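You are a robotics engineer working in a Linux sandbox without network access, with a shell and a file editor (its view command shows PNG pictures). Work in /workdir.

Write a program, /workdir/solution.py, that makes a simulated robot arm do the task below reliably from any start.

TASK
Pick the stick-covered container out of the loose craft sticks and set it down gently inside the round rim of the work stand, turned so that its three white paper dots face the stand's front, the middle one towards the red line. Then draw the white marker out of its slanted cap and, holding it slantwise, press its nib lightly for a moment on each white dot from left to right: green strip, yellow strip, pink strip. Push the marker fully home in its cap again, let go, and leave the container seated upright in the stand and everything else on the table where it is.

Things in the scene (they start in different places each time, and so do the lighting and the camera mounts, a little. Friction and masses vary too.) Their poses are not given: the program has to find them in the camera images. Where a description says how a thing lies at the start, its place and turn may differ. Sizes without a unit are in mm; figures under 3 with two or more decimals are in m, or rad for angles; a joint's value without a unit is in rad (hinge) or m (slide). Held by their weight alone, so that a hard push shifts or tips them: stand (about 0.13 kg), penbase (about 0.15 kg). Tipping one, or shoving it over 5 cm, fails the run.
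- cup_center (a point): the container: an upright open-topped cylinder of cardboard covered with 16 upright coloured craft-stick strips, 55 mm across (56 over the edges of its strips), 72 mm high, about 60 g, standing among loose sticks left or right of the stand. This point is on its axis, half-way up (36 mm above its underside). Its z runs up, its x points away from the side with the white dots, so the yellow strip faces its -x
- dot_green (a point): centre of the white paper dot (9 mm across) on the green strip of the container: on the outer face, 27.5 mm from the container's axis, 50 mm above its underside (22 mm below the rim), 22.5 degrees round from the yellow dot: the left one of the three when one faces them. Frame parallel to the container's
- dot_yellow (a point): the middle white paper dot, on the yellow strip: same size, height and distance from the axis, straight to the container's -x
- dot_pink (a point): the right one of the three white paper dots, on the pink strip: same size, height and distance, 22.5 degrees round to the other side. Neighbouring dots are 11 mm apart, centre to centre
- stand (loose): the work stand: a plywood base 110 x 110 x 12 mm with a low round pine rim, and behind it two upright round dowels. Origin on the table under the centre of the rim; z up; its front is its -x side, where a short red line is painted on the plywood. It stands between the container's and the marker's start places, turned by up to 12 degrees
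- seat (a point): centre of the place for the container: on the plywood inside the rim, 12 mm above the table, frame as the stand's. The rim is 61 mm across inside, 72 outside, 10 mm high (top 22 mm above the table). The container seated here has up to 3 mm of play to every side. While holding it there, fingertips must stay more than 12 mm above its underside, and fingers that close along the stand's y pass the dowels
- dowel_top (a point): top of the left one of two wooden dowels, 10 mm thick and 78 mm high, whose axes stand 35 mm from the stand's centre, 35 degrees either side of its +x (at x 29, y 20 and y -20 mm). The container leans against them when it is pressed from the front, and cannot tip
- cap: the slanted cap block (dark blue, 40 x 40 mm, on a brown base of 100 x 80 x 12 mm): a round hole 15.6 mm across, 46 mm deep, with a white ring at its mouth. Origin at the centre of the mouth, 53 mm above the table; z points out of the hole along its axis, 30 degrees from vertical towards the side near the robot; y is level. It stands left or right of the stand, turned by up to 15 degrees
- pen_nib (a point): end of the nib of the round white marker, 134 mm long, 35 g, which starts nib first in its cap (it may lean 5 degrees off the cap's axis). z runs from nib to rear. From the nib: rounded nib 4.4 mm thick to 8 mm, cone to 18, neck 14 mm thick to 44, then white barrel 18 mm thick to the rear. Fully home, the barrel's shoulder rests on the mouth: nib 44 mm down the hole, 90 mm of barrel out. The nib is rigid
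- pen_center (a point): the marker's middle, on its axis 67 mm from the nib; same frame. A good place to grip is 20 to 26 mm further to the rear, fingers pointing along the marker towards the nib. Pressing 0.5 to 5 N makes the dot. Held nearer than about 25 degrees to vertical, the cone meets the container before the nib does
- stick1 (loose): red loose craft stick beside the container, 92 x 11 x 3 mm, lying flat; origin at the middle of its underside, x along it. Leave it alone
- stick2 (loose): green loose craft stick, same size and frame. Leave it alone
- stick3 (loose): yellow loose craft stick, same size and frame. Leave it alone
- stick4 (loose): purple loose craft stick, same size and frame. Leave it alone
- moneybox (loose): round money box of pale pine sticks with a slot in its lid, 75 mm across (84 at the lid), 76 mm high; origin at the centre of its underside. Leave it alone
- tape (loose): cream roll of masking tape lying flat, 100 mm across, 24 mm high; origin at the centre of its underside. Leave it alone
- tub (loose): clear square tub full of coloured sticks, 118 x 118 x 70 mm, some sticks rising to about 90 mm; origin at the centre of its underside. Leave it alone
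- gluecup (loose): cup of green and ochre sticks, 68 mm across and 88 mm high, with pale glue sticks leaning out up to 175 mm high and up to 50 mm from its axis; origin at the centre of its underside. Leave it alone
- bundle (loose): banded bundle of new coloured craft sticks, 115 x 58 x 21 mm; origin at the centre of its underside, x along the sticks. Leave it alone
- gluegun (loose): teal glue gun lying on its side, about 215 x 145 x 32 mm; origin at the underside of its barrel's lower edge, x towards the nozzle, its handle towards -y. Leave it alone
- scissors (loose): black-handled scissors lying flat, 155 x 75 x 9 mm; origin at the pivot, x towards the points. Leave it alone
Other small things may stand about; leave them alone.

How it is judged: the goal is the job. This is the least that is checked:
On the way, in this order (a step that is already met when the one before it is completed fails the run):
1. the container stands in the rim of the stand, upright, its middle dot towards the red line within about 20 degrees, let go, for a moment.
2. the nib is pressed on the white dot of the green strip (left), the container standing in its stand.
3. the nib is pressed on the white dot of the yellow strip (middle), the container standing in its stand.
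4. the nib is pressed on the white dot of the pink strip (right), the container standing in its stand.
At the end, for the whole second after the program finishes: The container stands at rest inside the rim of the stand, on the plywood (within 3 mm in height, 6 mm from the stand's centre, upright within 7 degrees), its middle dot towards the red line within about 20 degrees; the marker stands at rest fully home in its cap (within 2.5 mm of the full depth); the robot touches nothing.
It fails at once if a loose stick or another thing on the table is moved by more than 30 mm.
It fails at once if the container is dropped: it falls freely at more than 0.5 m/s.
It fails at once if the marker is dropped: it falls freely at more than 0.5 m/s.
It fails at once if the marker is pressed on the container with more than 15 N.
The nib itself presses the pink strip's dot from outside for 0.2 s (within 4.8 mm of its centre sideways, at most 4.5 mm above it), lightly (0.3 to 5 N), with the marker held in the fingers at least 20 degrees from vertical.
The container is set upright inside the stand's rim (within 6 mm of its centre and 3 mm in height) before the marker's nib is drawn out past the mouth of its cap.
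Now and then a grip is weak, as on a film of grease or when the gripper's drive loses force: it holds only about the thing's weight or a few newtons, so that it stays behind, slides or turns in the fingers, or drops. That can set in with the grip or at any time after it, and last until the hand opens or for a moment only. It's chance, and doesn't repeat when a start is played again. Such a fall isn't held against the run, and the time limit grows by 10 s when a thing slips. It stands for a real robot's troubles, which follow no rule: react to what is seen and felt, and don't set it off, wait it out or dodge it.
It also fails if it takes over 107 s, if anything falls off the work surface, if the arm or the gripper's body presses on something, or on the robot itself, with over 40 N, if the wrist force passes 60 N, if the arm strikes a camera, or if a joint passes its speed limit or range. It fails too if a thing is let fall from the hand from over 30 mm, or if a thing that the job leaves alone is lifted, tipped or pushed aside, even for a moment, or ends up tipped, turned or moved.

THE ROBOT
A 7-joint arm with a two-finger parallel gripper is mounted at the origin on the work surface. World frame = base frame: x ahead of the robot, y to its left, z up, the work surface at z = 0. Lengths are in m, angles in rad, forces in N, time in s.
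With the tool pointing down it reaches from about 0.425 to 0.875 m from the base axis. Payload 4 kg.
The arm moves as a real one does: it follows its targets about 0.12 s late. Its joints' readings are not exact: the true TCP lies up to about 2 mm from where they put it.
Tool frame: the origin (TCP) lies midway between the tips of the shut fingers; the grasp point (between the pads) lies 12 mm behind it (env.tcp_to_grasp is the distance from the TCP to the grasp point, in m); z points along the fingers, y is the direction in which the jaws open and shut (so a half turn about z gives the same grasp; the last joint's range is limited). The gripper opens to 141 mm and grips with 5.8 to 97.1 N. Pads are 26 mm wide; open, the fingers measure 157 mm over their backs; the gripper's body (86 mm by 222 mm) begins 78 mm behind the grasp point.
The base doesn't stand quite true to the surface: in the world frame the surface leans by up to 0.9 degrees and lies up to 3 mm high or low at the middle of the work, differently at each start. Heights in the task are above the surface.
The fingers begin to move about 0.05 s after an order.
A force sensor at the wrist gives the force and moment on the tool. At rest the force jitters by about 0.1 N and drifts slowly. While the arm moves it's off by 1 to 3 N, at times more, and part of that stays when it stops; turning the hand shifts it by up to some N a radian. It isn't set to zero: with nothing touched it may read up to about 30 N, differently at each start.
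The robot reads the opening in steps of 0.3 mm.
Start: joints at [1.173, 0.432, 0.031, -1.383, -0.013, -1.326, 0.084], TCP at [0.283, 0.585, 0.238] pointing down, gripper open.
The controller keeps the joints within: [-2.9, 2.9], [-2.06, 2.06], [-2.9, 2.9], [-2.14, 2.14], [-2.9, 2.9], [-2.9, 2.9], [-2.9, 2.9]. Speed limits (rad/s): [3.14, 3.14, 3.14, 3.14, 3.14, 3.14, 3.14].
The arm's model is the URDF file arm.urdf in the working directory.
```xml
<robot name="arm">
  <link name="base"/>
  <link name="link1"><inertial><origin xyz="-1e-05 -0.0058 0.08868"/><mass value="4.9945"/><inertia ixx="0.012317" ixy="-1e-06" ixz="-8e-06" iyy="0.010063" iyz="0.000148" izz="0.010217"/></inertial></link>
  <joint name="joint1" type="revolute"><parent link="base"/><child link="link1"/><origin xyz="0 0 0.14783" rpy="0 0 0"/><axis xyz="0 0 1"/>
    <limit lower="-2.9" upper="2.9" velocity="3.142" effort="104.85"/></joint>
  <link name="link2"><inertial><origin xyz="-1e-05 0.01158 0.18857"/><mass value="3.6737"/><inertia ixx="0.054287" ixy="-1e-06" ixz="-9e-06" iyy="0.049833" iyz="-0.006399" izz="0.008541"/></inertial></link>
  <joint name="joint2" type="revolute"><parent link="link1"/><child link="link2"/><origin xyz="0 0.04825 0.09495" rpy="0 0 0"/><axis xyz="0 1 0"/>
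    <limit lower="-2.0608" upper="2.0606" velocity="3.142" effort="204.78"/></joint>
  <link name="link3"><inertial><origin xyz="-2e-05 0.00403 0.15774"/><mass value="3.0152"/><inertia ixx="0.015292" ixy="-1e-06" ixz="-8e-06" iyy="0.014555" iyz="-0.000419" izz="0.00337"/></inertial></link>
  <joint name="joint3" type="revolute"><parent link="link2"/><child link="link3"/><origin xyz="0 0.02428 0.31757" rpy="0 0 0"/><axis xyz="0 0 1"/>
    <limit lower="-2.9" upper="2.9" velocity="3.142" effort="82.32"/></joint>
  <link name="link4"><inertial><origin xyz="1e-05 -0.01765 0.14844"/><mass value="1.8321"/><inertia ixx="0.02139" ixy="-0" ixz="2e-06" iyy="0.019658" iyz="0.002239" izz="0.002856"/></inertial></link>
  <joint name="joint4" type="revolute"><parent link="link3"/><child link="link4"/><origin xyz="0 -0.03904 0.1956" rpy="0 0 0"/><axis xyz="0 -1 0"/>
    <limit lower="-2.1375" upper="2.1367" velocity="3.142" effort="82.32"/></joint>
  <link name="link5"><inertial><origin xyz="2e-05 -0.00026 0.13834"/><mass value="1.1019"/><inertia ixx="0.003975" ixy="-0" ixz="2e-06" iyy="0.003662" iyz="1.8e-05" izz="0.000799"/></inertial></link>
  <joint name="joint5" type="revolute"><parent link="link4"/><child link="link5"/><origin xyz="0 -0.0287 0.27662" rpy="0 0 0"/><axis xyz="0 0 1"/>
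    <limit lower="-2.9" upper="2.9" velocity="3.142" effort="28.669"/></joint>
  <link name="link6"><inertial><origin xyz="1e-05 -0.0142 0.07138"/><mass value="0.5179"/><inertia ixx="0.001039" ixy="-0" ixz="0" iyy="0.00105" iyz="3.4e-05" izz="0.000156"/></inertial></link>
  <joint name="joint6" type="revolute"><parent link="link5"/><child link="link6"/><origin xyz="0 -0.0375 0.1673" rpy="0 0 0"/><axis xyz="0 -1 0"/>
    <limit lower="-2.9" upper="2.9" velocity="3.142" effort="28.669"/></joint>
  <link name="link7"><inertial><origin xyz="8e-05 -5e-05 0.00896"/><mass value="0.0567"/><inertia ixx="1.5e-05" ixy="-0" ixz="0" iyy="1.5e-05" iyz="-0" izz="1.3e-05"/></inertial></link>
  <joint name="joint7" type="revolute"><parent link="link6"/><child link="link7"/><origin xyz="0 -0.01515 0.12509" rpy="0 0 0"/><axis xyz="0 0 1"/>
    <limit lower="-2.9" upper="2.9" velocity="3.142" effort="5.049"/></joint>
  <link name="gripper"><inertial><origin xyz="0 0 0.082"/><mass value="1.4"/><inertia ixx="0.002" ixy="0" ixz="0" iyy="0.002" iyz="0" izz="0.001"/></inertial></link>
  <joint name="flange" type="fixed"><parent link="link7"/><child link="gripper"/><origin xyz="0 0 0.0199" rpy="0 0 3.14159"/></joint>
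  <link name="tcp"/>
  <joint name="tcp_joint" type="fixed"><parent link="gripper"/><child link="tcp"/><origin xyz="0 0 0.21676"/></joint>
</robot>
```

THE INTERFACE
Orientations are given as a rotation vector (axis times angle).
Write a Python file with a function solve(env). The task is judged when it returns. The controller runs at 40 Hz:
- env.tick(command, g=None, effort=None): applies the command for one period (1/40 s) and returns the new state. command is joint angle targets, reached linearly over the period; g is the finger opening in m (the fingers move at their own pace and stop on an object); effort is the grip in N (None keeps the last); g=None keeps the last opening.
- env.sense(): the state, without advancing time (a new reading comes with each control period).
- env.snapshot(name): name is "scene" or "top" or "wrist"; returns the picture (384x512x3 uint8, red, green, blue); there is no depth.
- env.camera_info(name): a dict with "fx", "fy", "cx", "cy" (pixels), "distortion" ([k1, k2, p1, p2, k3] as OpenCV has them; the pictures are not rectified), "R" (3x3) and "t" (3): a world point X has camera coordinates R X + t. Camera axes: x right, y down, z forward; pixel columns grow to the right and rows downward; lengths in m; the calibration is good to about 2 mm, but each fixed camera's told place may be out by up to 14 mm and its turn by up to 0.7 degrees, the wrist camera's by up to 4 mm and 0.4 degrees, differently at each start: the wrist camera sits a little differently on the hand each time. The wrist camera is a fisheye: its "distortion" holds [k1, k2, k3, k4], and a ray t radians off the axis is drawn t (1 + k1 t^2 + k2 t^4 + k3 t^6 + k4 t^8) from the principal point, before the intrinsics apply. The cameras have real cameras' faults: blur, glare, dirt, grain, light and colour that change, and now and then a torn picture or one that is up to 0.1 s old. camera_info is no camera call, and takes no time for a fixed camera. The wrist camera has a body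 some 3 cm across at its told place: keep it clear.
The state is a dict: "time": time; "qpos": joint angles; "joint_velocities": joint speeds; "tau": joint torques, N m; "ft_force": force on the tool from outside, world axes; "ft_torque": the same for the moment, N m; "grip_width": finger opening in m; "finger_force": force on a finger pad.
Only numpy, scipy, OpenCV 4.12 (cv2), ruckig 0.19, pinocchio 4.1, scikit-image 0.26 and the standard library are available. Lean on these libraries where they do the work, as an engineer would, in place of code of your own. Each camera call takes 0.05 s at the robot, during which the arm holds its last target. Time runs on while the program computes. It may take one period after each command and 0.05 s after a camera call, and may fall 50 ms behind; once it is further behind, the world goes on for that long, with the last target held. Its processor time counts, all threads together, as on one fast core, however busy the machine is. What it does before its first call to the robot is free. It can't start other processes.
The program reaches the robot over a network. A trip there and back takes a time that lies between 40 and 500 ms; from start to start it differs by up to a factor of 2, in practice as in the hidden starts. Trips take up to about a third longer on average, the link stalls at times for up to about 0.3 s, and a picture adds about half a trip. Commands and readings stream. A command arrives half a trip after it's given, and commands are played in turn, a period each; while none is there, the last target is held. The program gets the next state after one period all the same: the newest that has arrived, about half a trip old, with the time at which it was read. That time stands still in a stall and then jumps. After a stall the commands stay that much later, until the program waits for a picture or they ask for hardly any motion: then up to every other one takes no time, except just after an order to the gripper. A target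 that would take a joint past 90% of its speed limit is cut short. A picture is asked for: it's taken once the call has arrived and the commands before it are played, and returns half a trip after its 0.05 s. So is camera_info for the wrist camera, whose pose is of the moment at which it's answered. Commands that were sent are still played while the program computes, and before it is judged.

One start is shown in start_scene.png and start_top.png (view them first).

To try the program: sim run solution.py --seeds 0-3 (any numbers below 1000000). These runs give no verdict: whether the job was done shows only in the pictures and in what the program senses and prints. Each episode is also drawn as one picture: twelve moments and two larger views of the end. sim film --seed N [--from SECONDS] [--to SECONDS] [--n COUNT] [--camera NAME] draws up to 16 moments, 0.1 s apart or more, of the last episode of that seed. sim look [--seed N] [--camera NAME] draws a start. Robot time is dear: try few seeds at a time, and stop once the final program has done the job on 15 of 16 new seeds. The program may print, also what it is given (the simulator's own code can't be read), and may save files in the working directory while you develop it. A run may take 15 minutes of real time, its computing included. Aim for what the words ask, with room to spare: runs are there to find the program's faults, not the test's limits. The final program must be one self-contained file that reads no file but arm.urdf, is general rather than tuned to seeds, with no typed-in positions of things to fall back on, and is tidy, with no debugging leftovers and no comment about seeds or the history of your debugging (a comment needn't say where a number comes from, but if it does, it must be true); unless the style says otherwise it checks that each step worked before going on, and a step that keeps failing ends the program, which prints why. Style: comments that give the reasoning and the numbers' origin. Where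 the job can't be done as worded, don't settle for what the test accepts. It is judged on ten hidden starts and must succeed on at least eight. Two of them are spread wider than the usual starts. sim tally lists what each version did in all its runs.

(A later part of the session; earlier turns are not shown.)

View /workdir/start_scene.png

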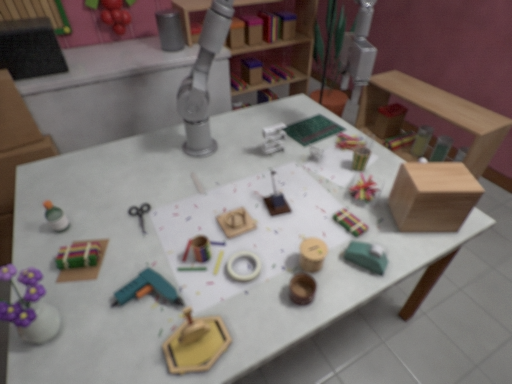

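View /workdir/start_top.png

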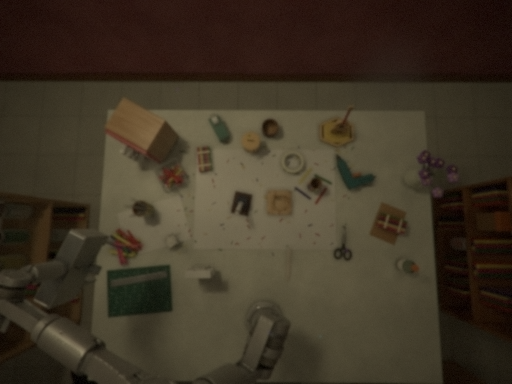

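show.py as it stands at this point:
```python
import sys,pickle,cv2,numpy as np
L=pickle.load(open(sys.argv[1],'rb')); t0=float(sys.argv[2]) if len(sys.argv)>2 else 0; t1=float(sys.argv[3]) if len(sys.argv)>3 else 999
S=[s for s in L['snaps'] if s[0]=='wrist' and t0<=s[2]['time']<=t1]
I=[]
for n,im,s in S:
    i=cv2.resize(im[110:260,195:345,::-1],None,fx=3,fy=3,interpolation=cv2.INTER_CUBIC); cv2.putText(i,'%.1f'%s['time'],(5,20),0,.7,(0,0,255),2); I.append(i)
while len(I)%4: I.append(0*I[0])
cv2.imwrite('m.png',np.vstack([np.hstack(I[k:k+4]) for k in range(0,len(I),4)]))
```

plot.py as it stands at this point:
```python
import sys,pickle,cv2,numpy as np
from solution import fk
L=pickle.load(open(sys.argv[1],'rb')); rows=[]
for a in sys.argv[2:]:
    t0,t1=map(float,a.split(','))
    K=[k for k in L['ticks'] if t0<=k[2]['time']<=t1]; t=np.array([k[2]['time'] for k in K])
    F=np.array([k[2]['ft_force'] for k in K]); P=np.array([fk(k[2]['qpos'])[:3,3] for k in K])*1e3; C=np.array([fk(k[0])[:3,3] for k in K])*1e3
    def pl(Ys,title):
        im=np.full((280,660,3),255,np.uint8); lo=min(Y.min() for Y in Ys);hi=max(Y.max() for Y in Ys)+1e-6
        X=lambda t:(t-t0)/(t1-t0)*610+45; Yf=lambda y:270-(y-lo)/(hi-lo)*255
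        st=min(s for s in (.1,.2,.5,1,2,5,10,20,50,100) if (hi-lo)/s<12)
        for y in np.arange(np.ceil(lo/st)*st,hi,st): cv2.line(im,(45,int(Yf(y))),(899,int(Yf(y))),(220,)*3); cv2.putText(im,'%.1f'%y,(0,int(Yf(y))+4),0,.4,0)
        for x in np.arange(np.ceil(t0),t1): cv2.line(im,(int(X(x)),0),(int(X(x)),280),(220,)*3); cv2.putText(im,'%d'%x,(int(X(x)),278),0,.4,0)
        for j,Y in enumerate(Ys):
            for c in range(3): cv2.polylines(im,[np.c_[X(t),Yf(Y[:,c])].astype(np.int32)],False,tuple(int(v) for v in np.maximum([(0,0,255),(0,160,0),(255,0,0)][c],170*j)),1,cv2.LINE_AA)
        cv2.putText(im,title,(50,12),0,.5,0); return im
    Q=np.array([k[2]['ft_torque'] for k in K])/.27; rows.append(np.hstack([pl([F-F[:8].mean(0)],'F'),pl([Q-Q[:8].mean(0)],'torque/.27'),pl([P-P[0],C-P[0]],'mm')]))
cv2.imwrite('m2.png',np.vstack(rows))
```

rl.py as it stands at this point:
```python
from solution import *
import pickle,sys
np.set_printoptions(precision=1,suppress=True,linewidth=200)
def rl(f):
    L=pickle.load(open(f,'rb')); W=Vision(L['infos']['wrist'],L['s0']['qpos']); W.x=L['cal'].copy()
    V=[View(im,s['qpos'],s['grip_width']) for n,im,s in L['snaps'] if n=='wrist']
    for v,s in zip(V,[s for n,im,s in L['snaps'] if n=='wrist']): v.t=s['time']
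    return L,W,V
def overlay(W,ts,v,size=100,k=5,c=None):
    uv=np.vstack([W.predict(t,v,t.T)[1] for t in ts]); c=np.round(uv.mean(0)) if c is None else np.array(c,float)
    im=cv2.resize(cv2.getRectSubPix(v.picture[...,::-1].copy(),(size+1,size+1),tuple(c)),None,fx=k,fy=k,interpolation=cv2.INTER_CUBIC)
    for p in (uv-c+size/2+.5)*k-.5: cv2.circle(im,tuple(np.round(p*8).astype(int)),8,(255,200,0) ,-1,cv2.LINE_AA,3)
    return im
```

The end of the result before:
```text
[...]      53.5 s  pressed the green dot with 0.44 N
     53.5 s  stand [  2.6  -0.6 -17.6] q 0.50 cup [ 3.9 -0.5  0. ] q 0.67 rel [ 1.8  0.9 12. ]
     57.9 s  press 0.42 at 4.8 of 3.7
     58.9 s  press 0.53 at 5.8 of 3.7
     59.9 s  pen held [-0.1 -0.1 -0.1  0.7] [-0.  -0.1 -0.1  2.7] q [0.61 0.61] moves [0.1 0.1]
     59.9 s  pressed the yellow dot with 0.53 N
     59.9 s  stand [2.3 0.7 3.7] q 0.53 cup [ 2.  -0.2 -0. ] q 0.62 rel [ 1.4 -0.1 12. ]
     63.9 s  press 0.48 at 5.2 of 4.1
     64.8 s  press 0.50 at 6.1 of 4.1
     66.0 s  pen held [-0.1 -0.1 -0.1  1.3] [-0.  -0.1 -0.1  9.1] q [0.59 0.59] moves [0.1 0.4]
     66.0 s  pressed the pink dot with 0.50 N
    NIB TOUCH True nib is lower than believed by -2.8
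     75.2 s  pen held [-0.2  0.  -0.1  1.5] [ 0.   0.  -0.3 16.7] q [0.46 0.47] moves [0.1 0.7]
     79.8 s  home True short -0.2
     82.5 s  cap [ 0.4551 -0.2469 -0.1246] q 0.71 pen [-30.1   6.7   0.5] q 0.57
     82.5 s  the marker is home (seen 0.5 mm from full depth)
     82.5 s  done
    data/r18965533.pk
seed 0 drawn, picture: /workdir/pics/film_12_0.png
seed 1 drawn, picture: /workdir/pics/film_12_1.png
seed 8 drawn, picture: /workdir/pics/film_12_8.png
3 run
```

```bash
cd /workdir; python3 show.py data/r19034130.pk 14 60; cp m.png m3.png; python3 show.py data/r18945962.pk 39 80;  python3 plot.py data/r19034130.pk 19,26 30.5,33.5; cp m2.png m4.png; python3 plot.py data/r18965533.pk 47.5,53 54.5,59.5 61,65.5 30,33 76,80.5
```

View /workdir/m3.png

View /workdir/m.png

View /workdir/m2.png

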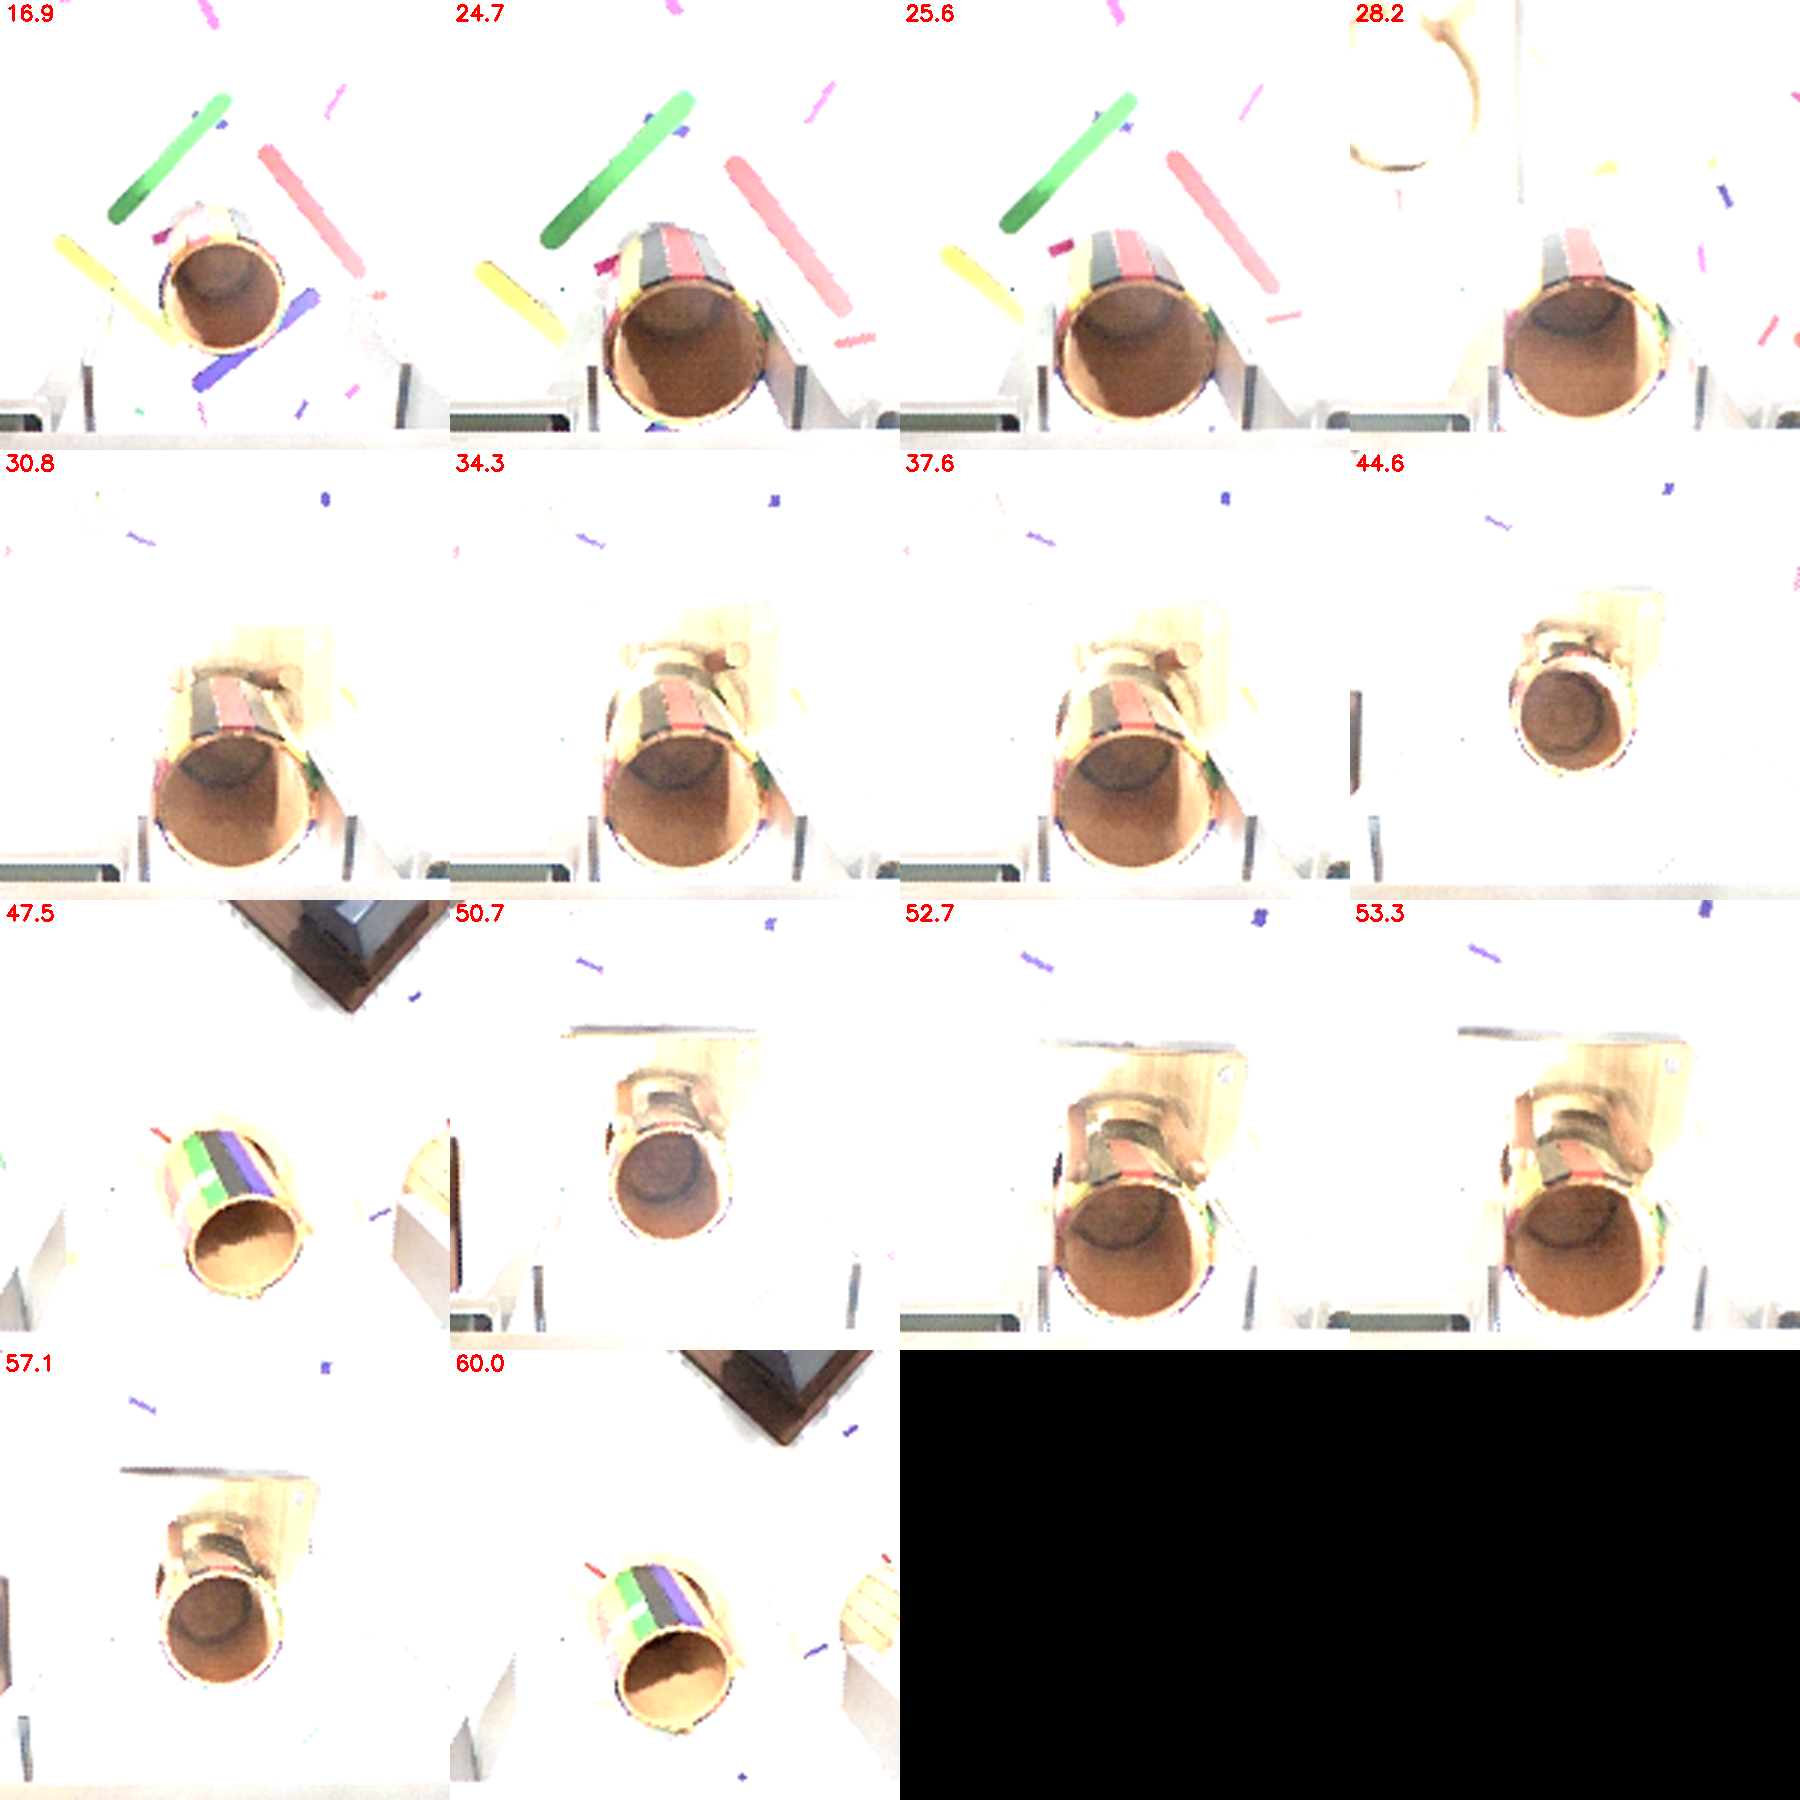

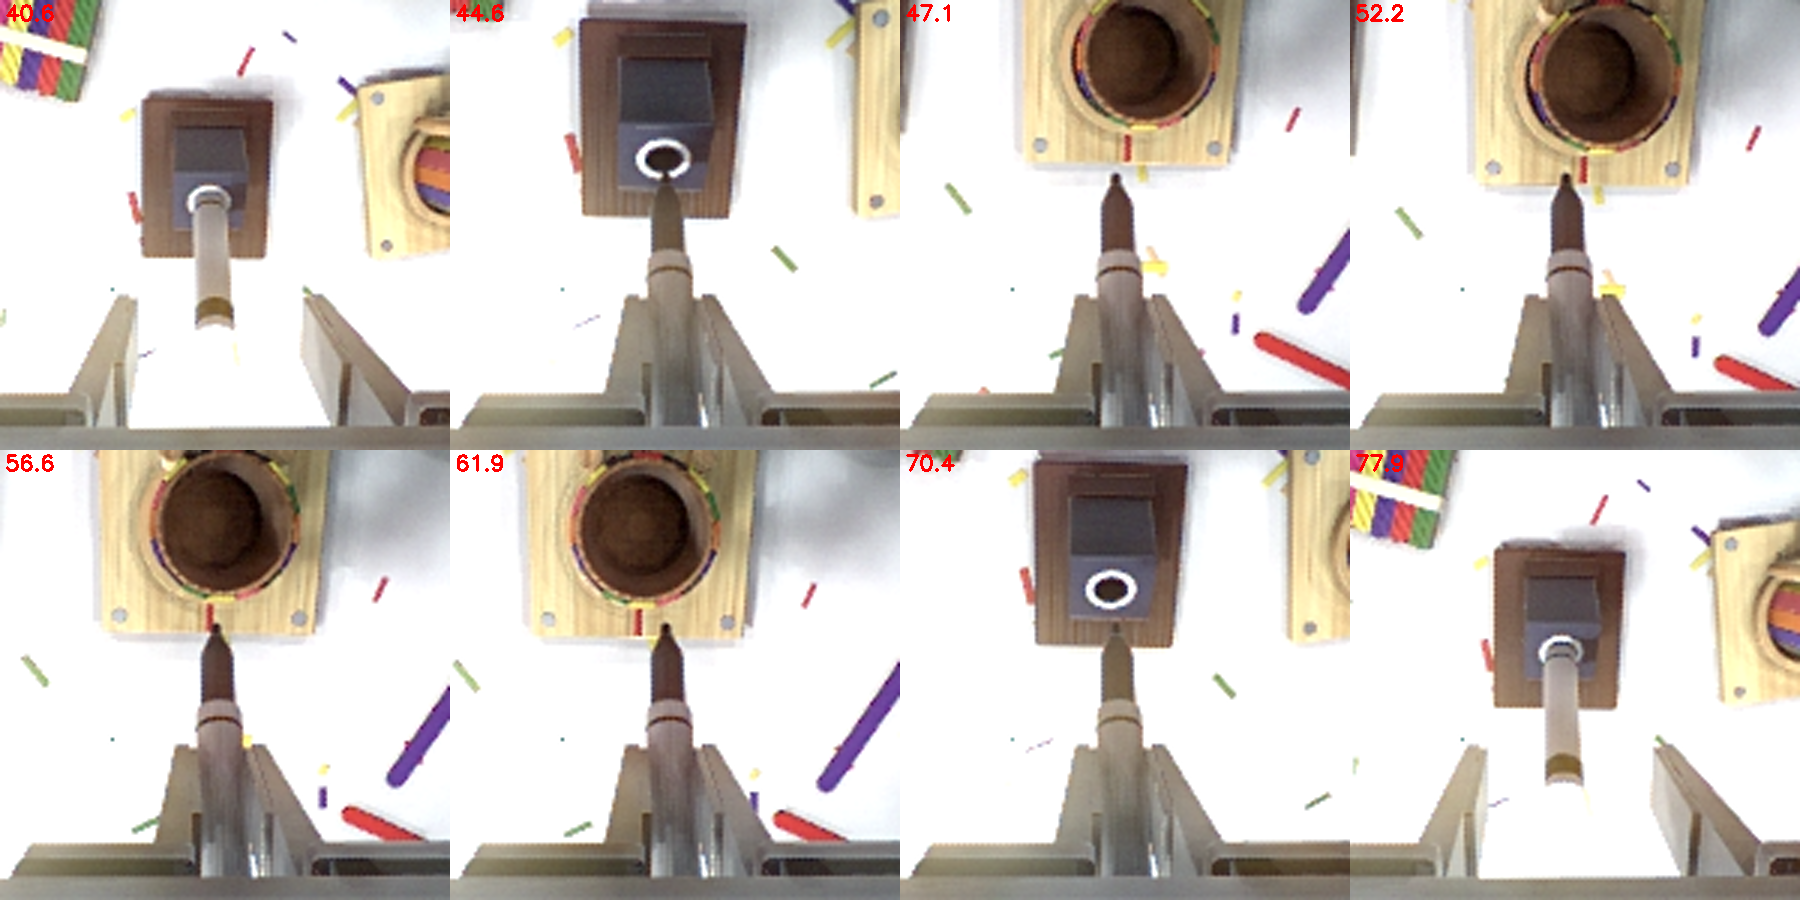

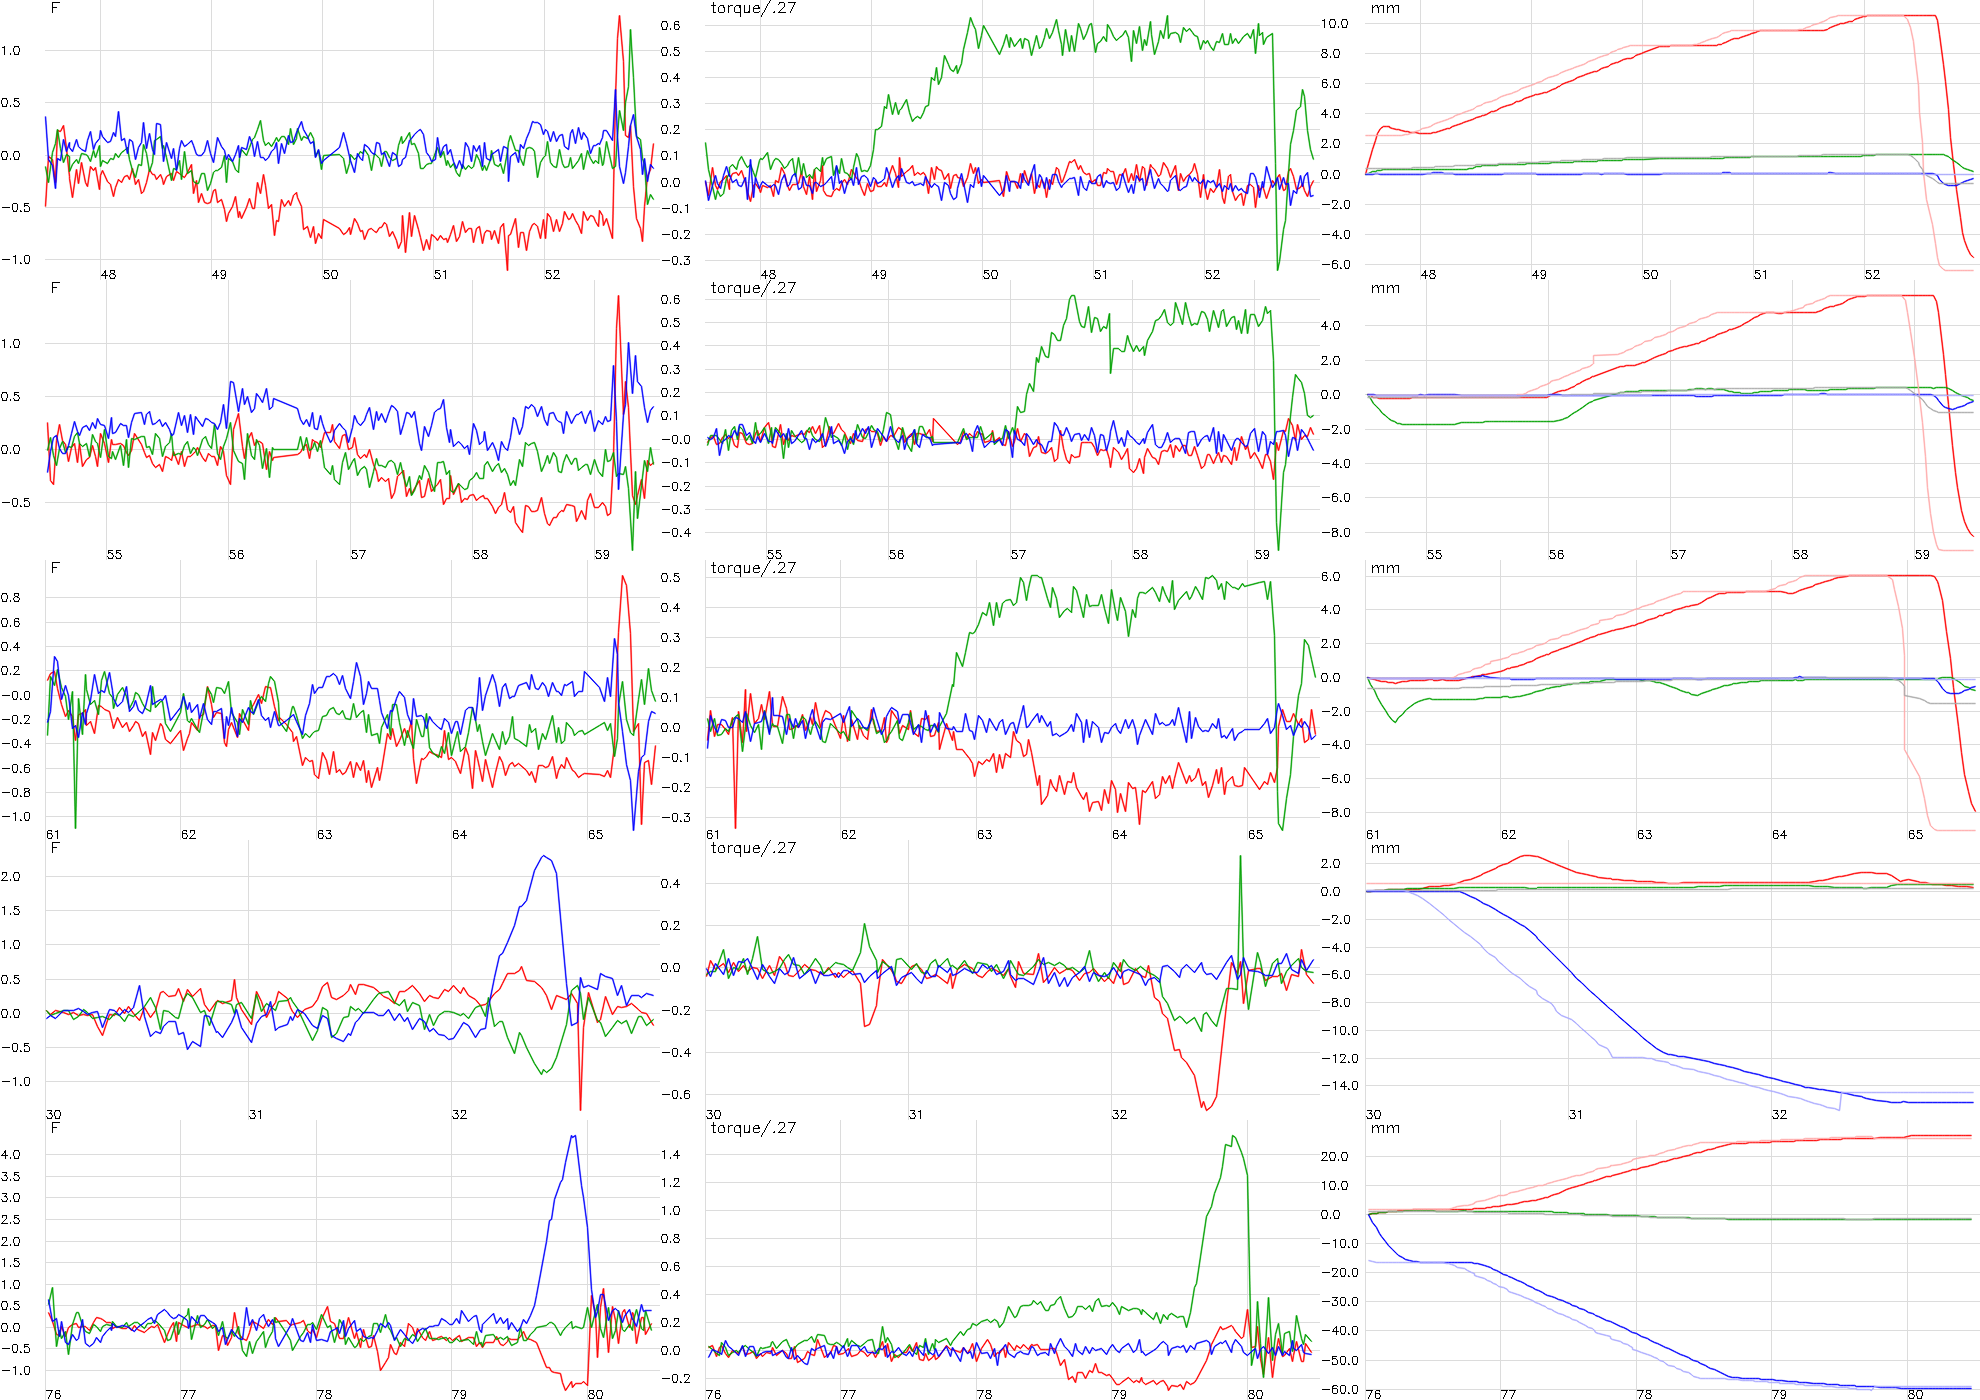

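```bash
cd /workdir; cat > t10.py <<'E'
from rl import *
L,W,V=rl('data/r19034130.pk'); K=[k[2] for k in L['ticks']]
m=lambda key,a,b:np.mean([k[key] for k in K if a<k['time']<b],0)
for t in (32.9,36.4,40.4,69.4,72.7,92.9):
    k=max([k for k in K if t-.3<k['time']<t+.5],key=lambda k:k['ft_force'][2]); tt=k['time']
    F=m('ft_force',tt-.05,tt+.05)-m('ft_force',t-1.2,t-.8); Q=m('ft_torque',tt-.05,tt+.05)-m('ft_torque',t-1.2,t-.8)
    print(t,F,Q*1e3,[np.array([-(Q[1]+l*F[0]),Q[0]-l*F[1]])/F[2]*1e3 for l in (.22,.245,.267)])
# heights
for f,truth in (('data/r18945962.pk',-.2),('data/r18965533.pk',-2.8),('data/r18177693.pk',None)):
    L,W,V=rl(f); print(f,truth)
    import re
    def free(o,x,vs,h=0,zs=.0015,wob=.0007):
        t=Thing(o,lambda x:W.on_table(x)@frame((0,0,x[3]+h)),[*x[:3],0],[.01,.01,.1,zs],vs); t.views=W.good_views(t,vs,.5); W.refine([t],reaches=(3,2,1.5,1.5),wobble=wob); return t
    pre=[v for v in V if v.opening<.065 and v.opening>.058]; held=[v for v in V if v.opening<.02]; insp=[v for v in V if v.t>28 and v.opening>.075]
    st=Thing(stand_outline,W.on_table,L['stand'][:3],[.01,.01,.1],[]); st.views=W.good_views(st,V[:5]); W.search(st,[st.x[2]],.012,.002); W.refine([st])
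    print(' cap',free(cap_outline,L['cap'],V[:5]).x[3]*1e3,free(cap_outline,L['cap'],V[:5]+pre[:1]).x[3]*1e3,free(cap_outline,L['cap'],V[:5]+pre[:1]+held[:1]).x[3]*1e3,'single',np.array([free(cap_outline,L['cap'],[v],0,.01).x[3]*1e3 for v in pre+held[:1]]))
    print(' stand',free(stand_outline,st.x,V[:5]).x[3]*1e3,free(filled_stand_outline,st.x,V[:5]+insp).x[3]*1e3,free(filled_stand_outline,st.x,insp).x[3]*1e3,'cup',free(seated_cup_outline,st.x,insp,.012).x[3]*1e3)
E
python3 t10.py
```

```text
32.9 [-0.7 -0.6 12.8] [-338.  -336.6  -40.2] [array([ 37.7, -15.7]), array([ 39. , -14.5]), array([ 40.1, -13.4])]
36.4 [-1.  -0.8 11.7] [-328.7 -164.9  -52.2] [array([ 31.9, -13.8]), array([ 33.9, -12.2]), array([ 35.7, -10.8])]
40.4 [-0.4 -0.5 11.6] [ 90.8 192.8  -1.2] [array([-9.6, 17.5]), array([-8.8, 18.6]), array([-8.1, 19.6])]
69.4 [ 0.5 -0.4 10.6] [-155.7   37.3    5.8] [array([-13.3,  -5.5]), array([-14.4,  -4.5]), array([-15.4,  -3.6])]
72.7 [ 0.6 -0.6 11. ] [-83.1  40.   13.1] [array([-14.9,   3.6]), array([-16.1,   4.8]), array([-17.3,   5.9])]
92.9 [ 0.8 -0.5 13. ] [-112.     3.3    2. ] [array([-14.1,   0.5]), array([-15.7,   1.5]), array([-17.1,   2.4])]
data/r18945962.pk -0.2
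 cap -0.2804803274486618 -0.3757727976112108 -0.8756404315344036 single [-2.1 -2.8 -2.3]
 stand 0.19881797464379058 0.4172637748442043 -1.0093691099460675 cup -0.13441478343614524
data/r18965533.pk -2.8
 cap 0.7867769772539491 1.158588584791649 1.0958225535773454 single [2.7 1.2 1.2]
 stand 0.4333609386765993 -0.4789724258283697 -0.024328803599266667 cup 0.5530519231853132
data/r18177693.pk None
 cap -0.17064222574338037 -0.4154515667952794 -0.3497453671696065 single [-1.1 -0.2]
 stand 0.6815919459852257 -0.03948629541871025 -0.15325153336468195 cup 0.3283283967007053
```

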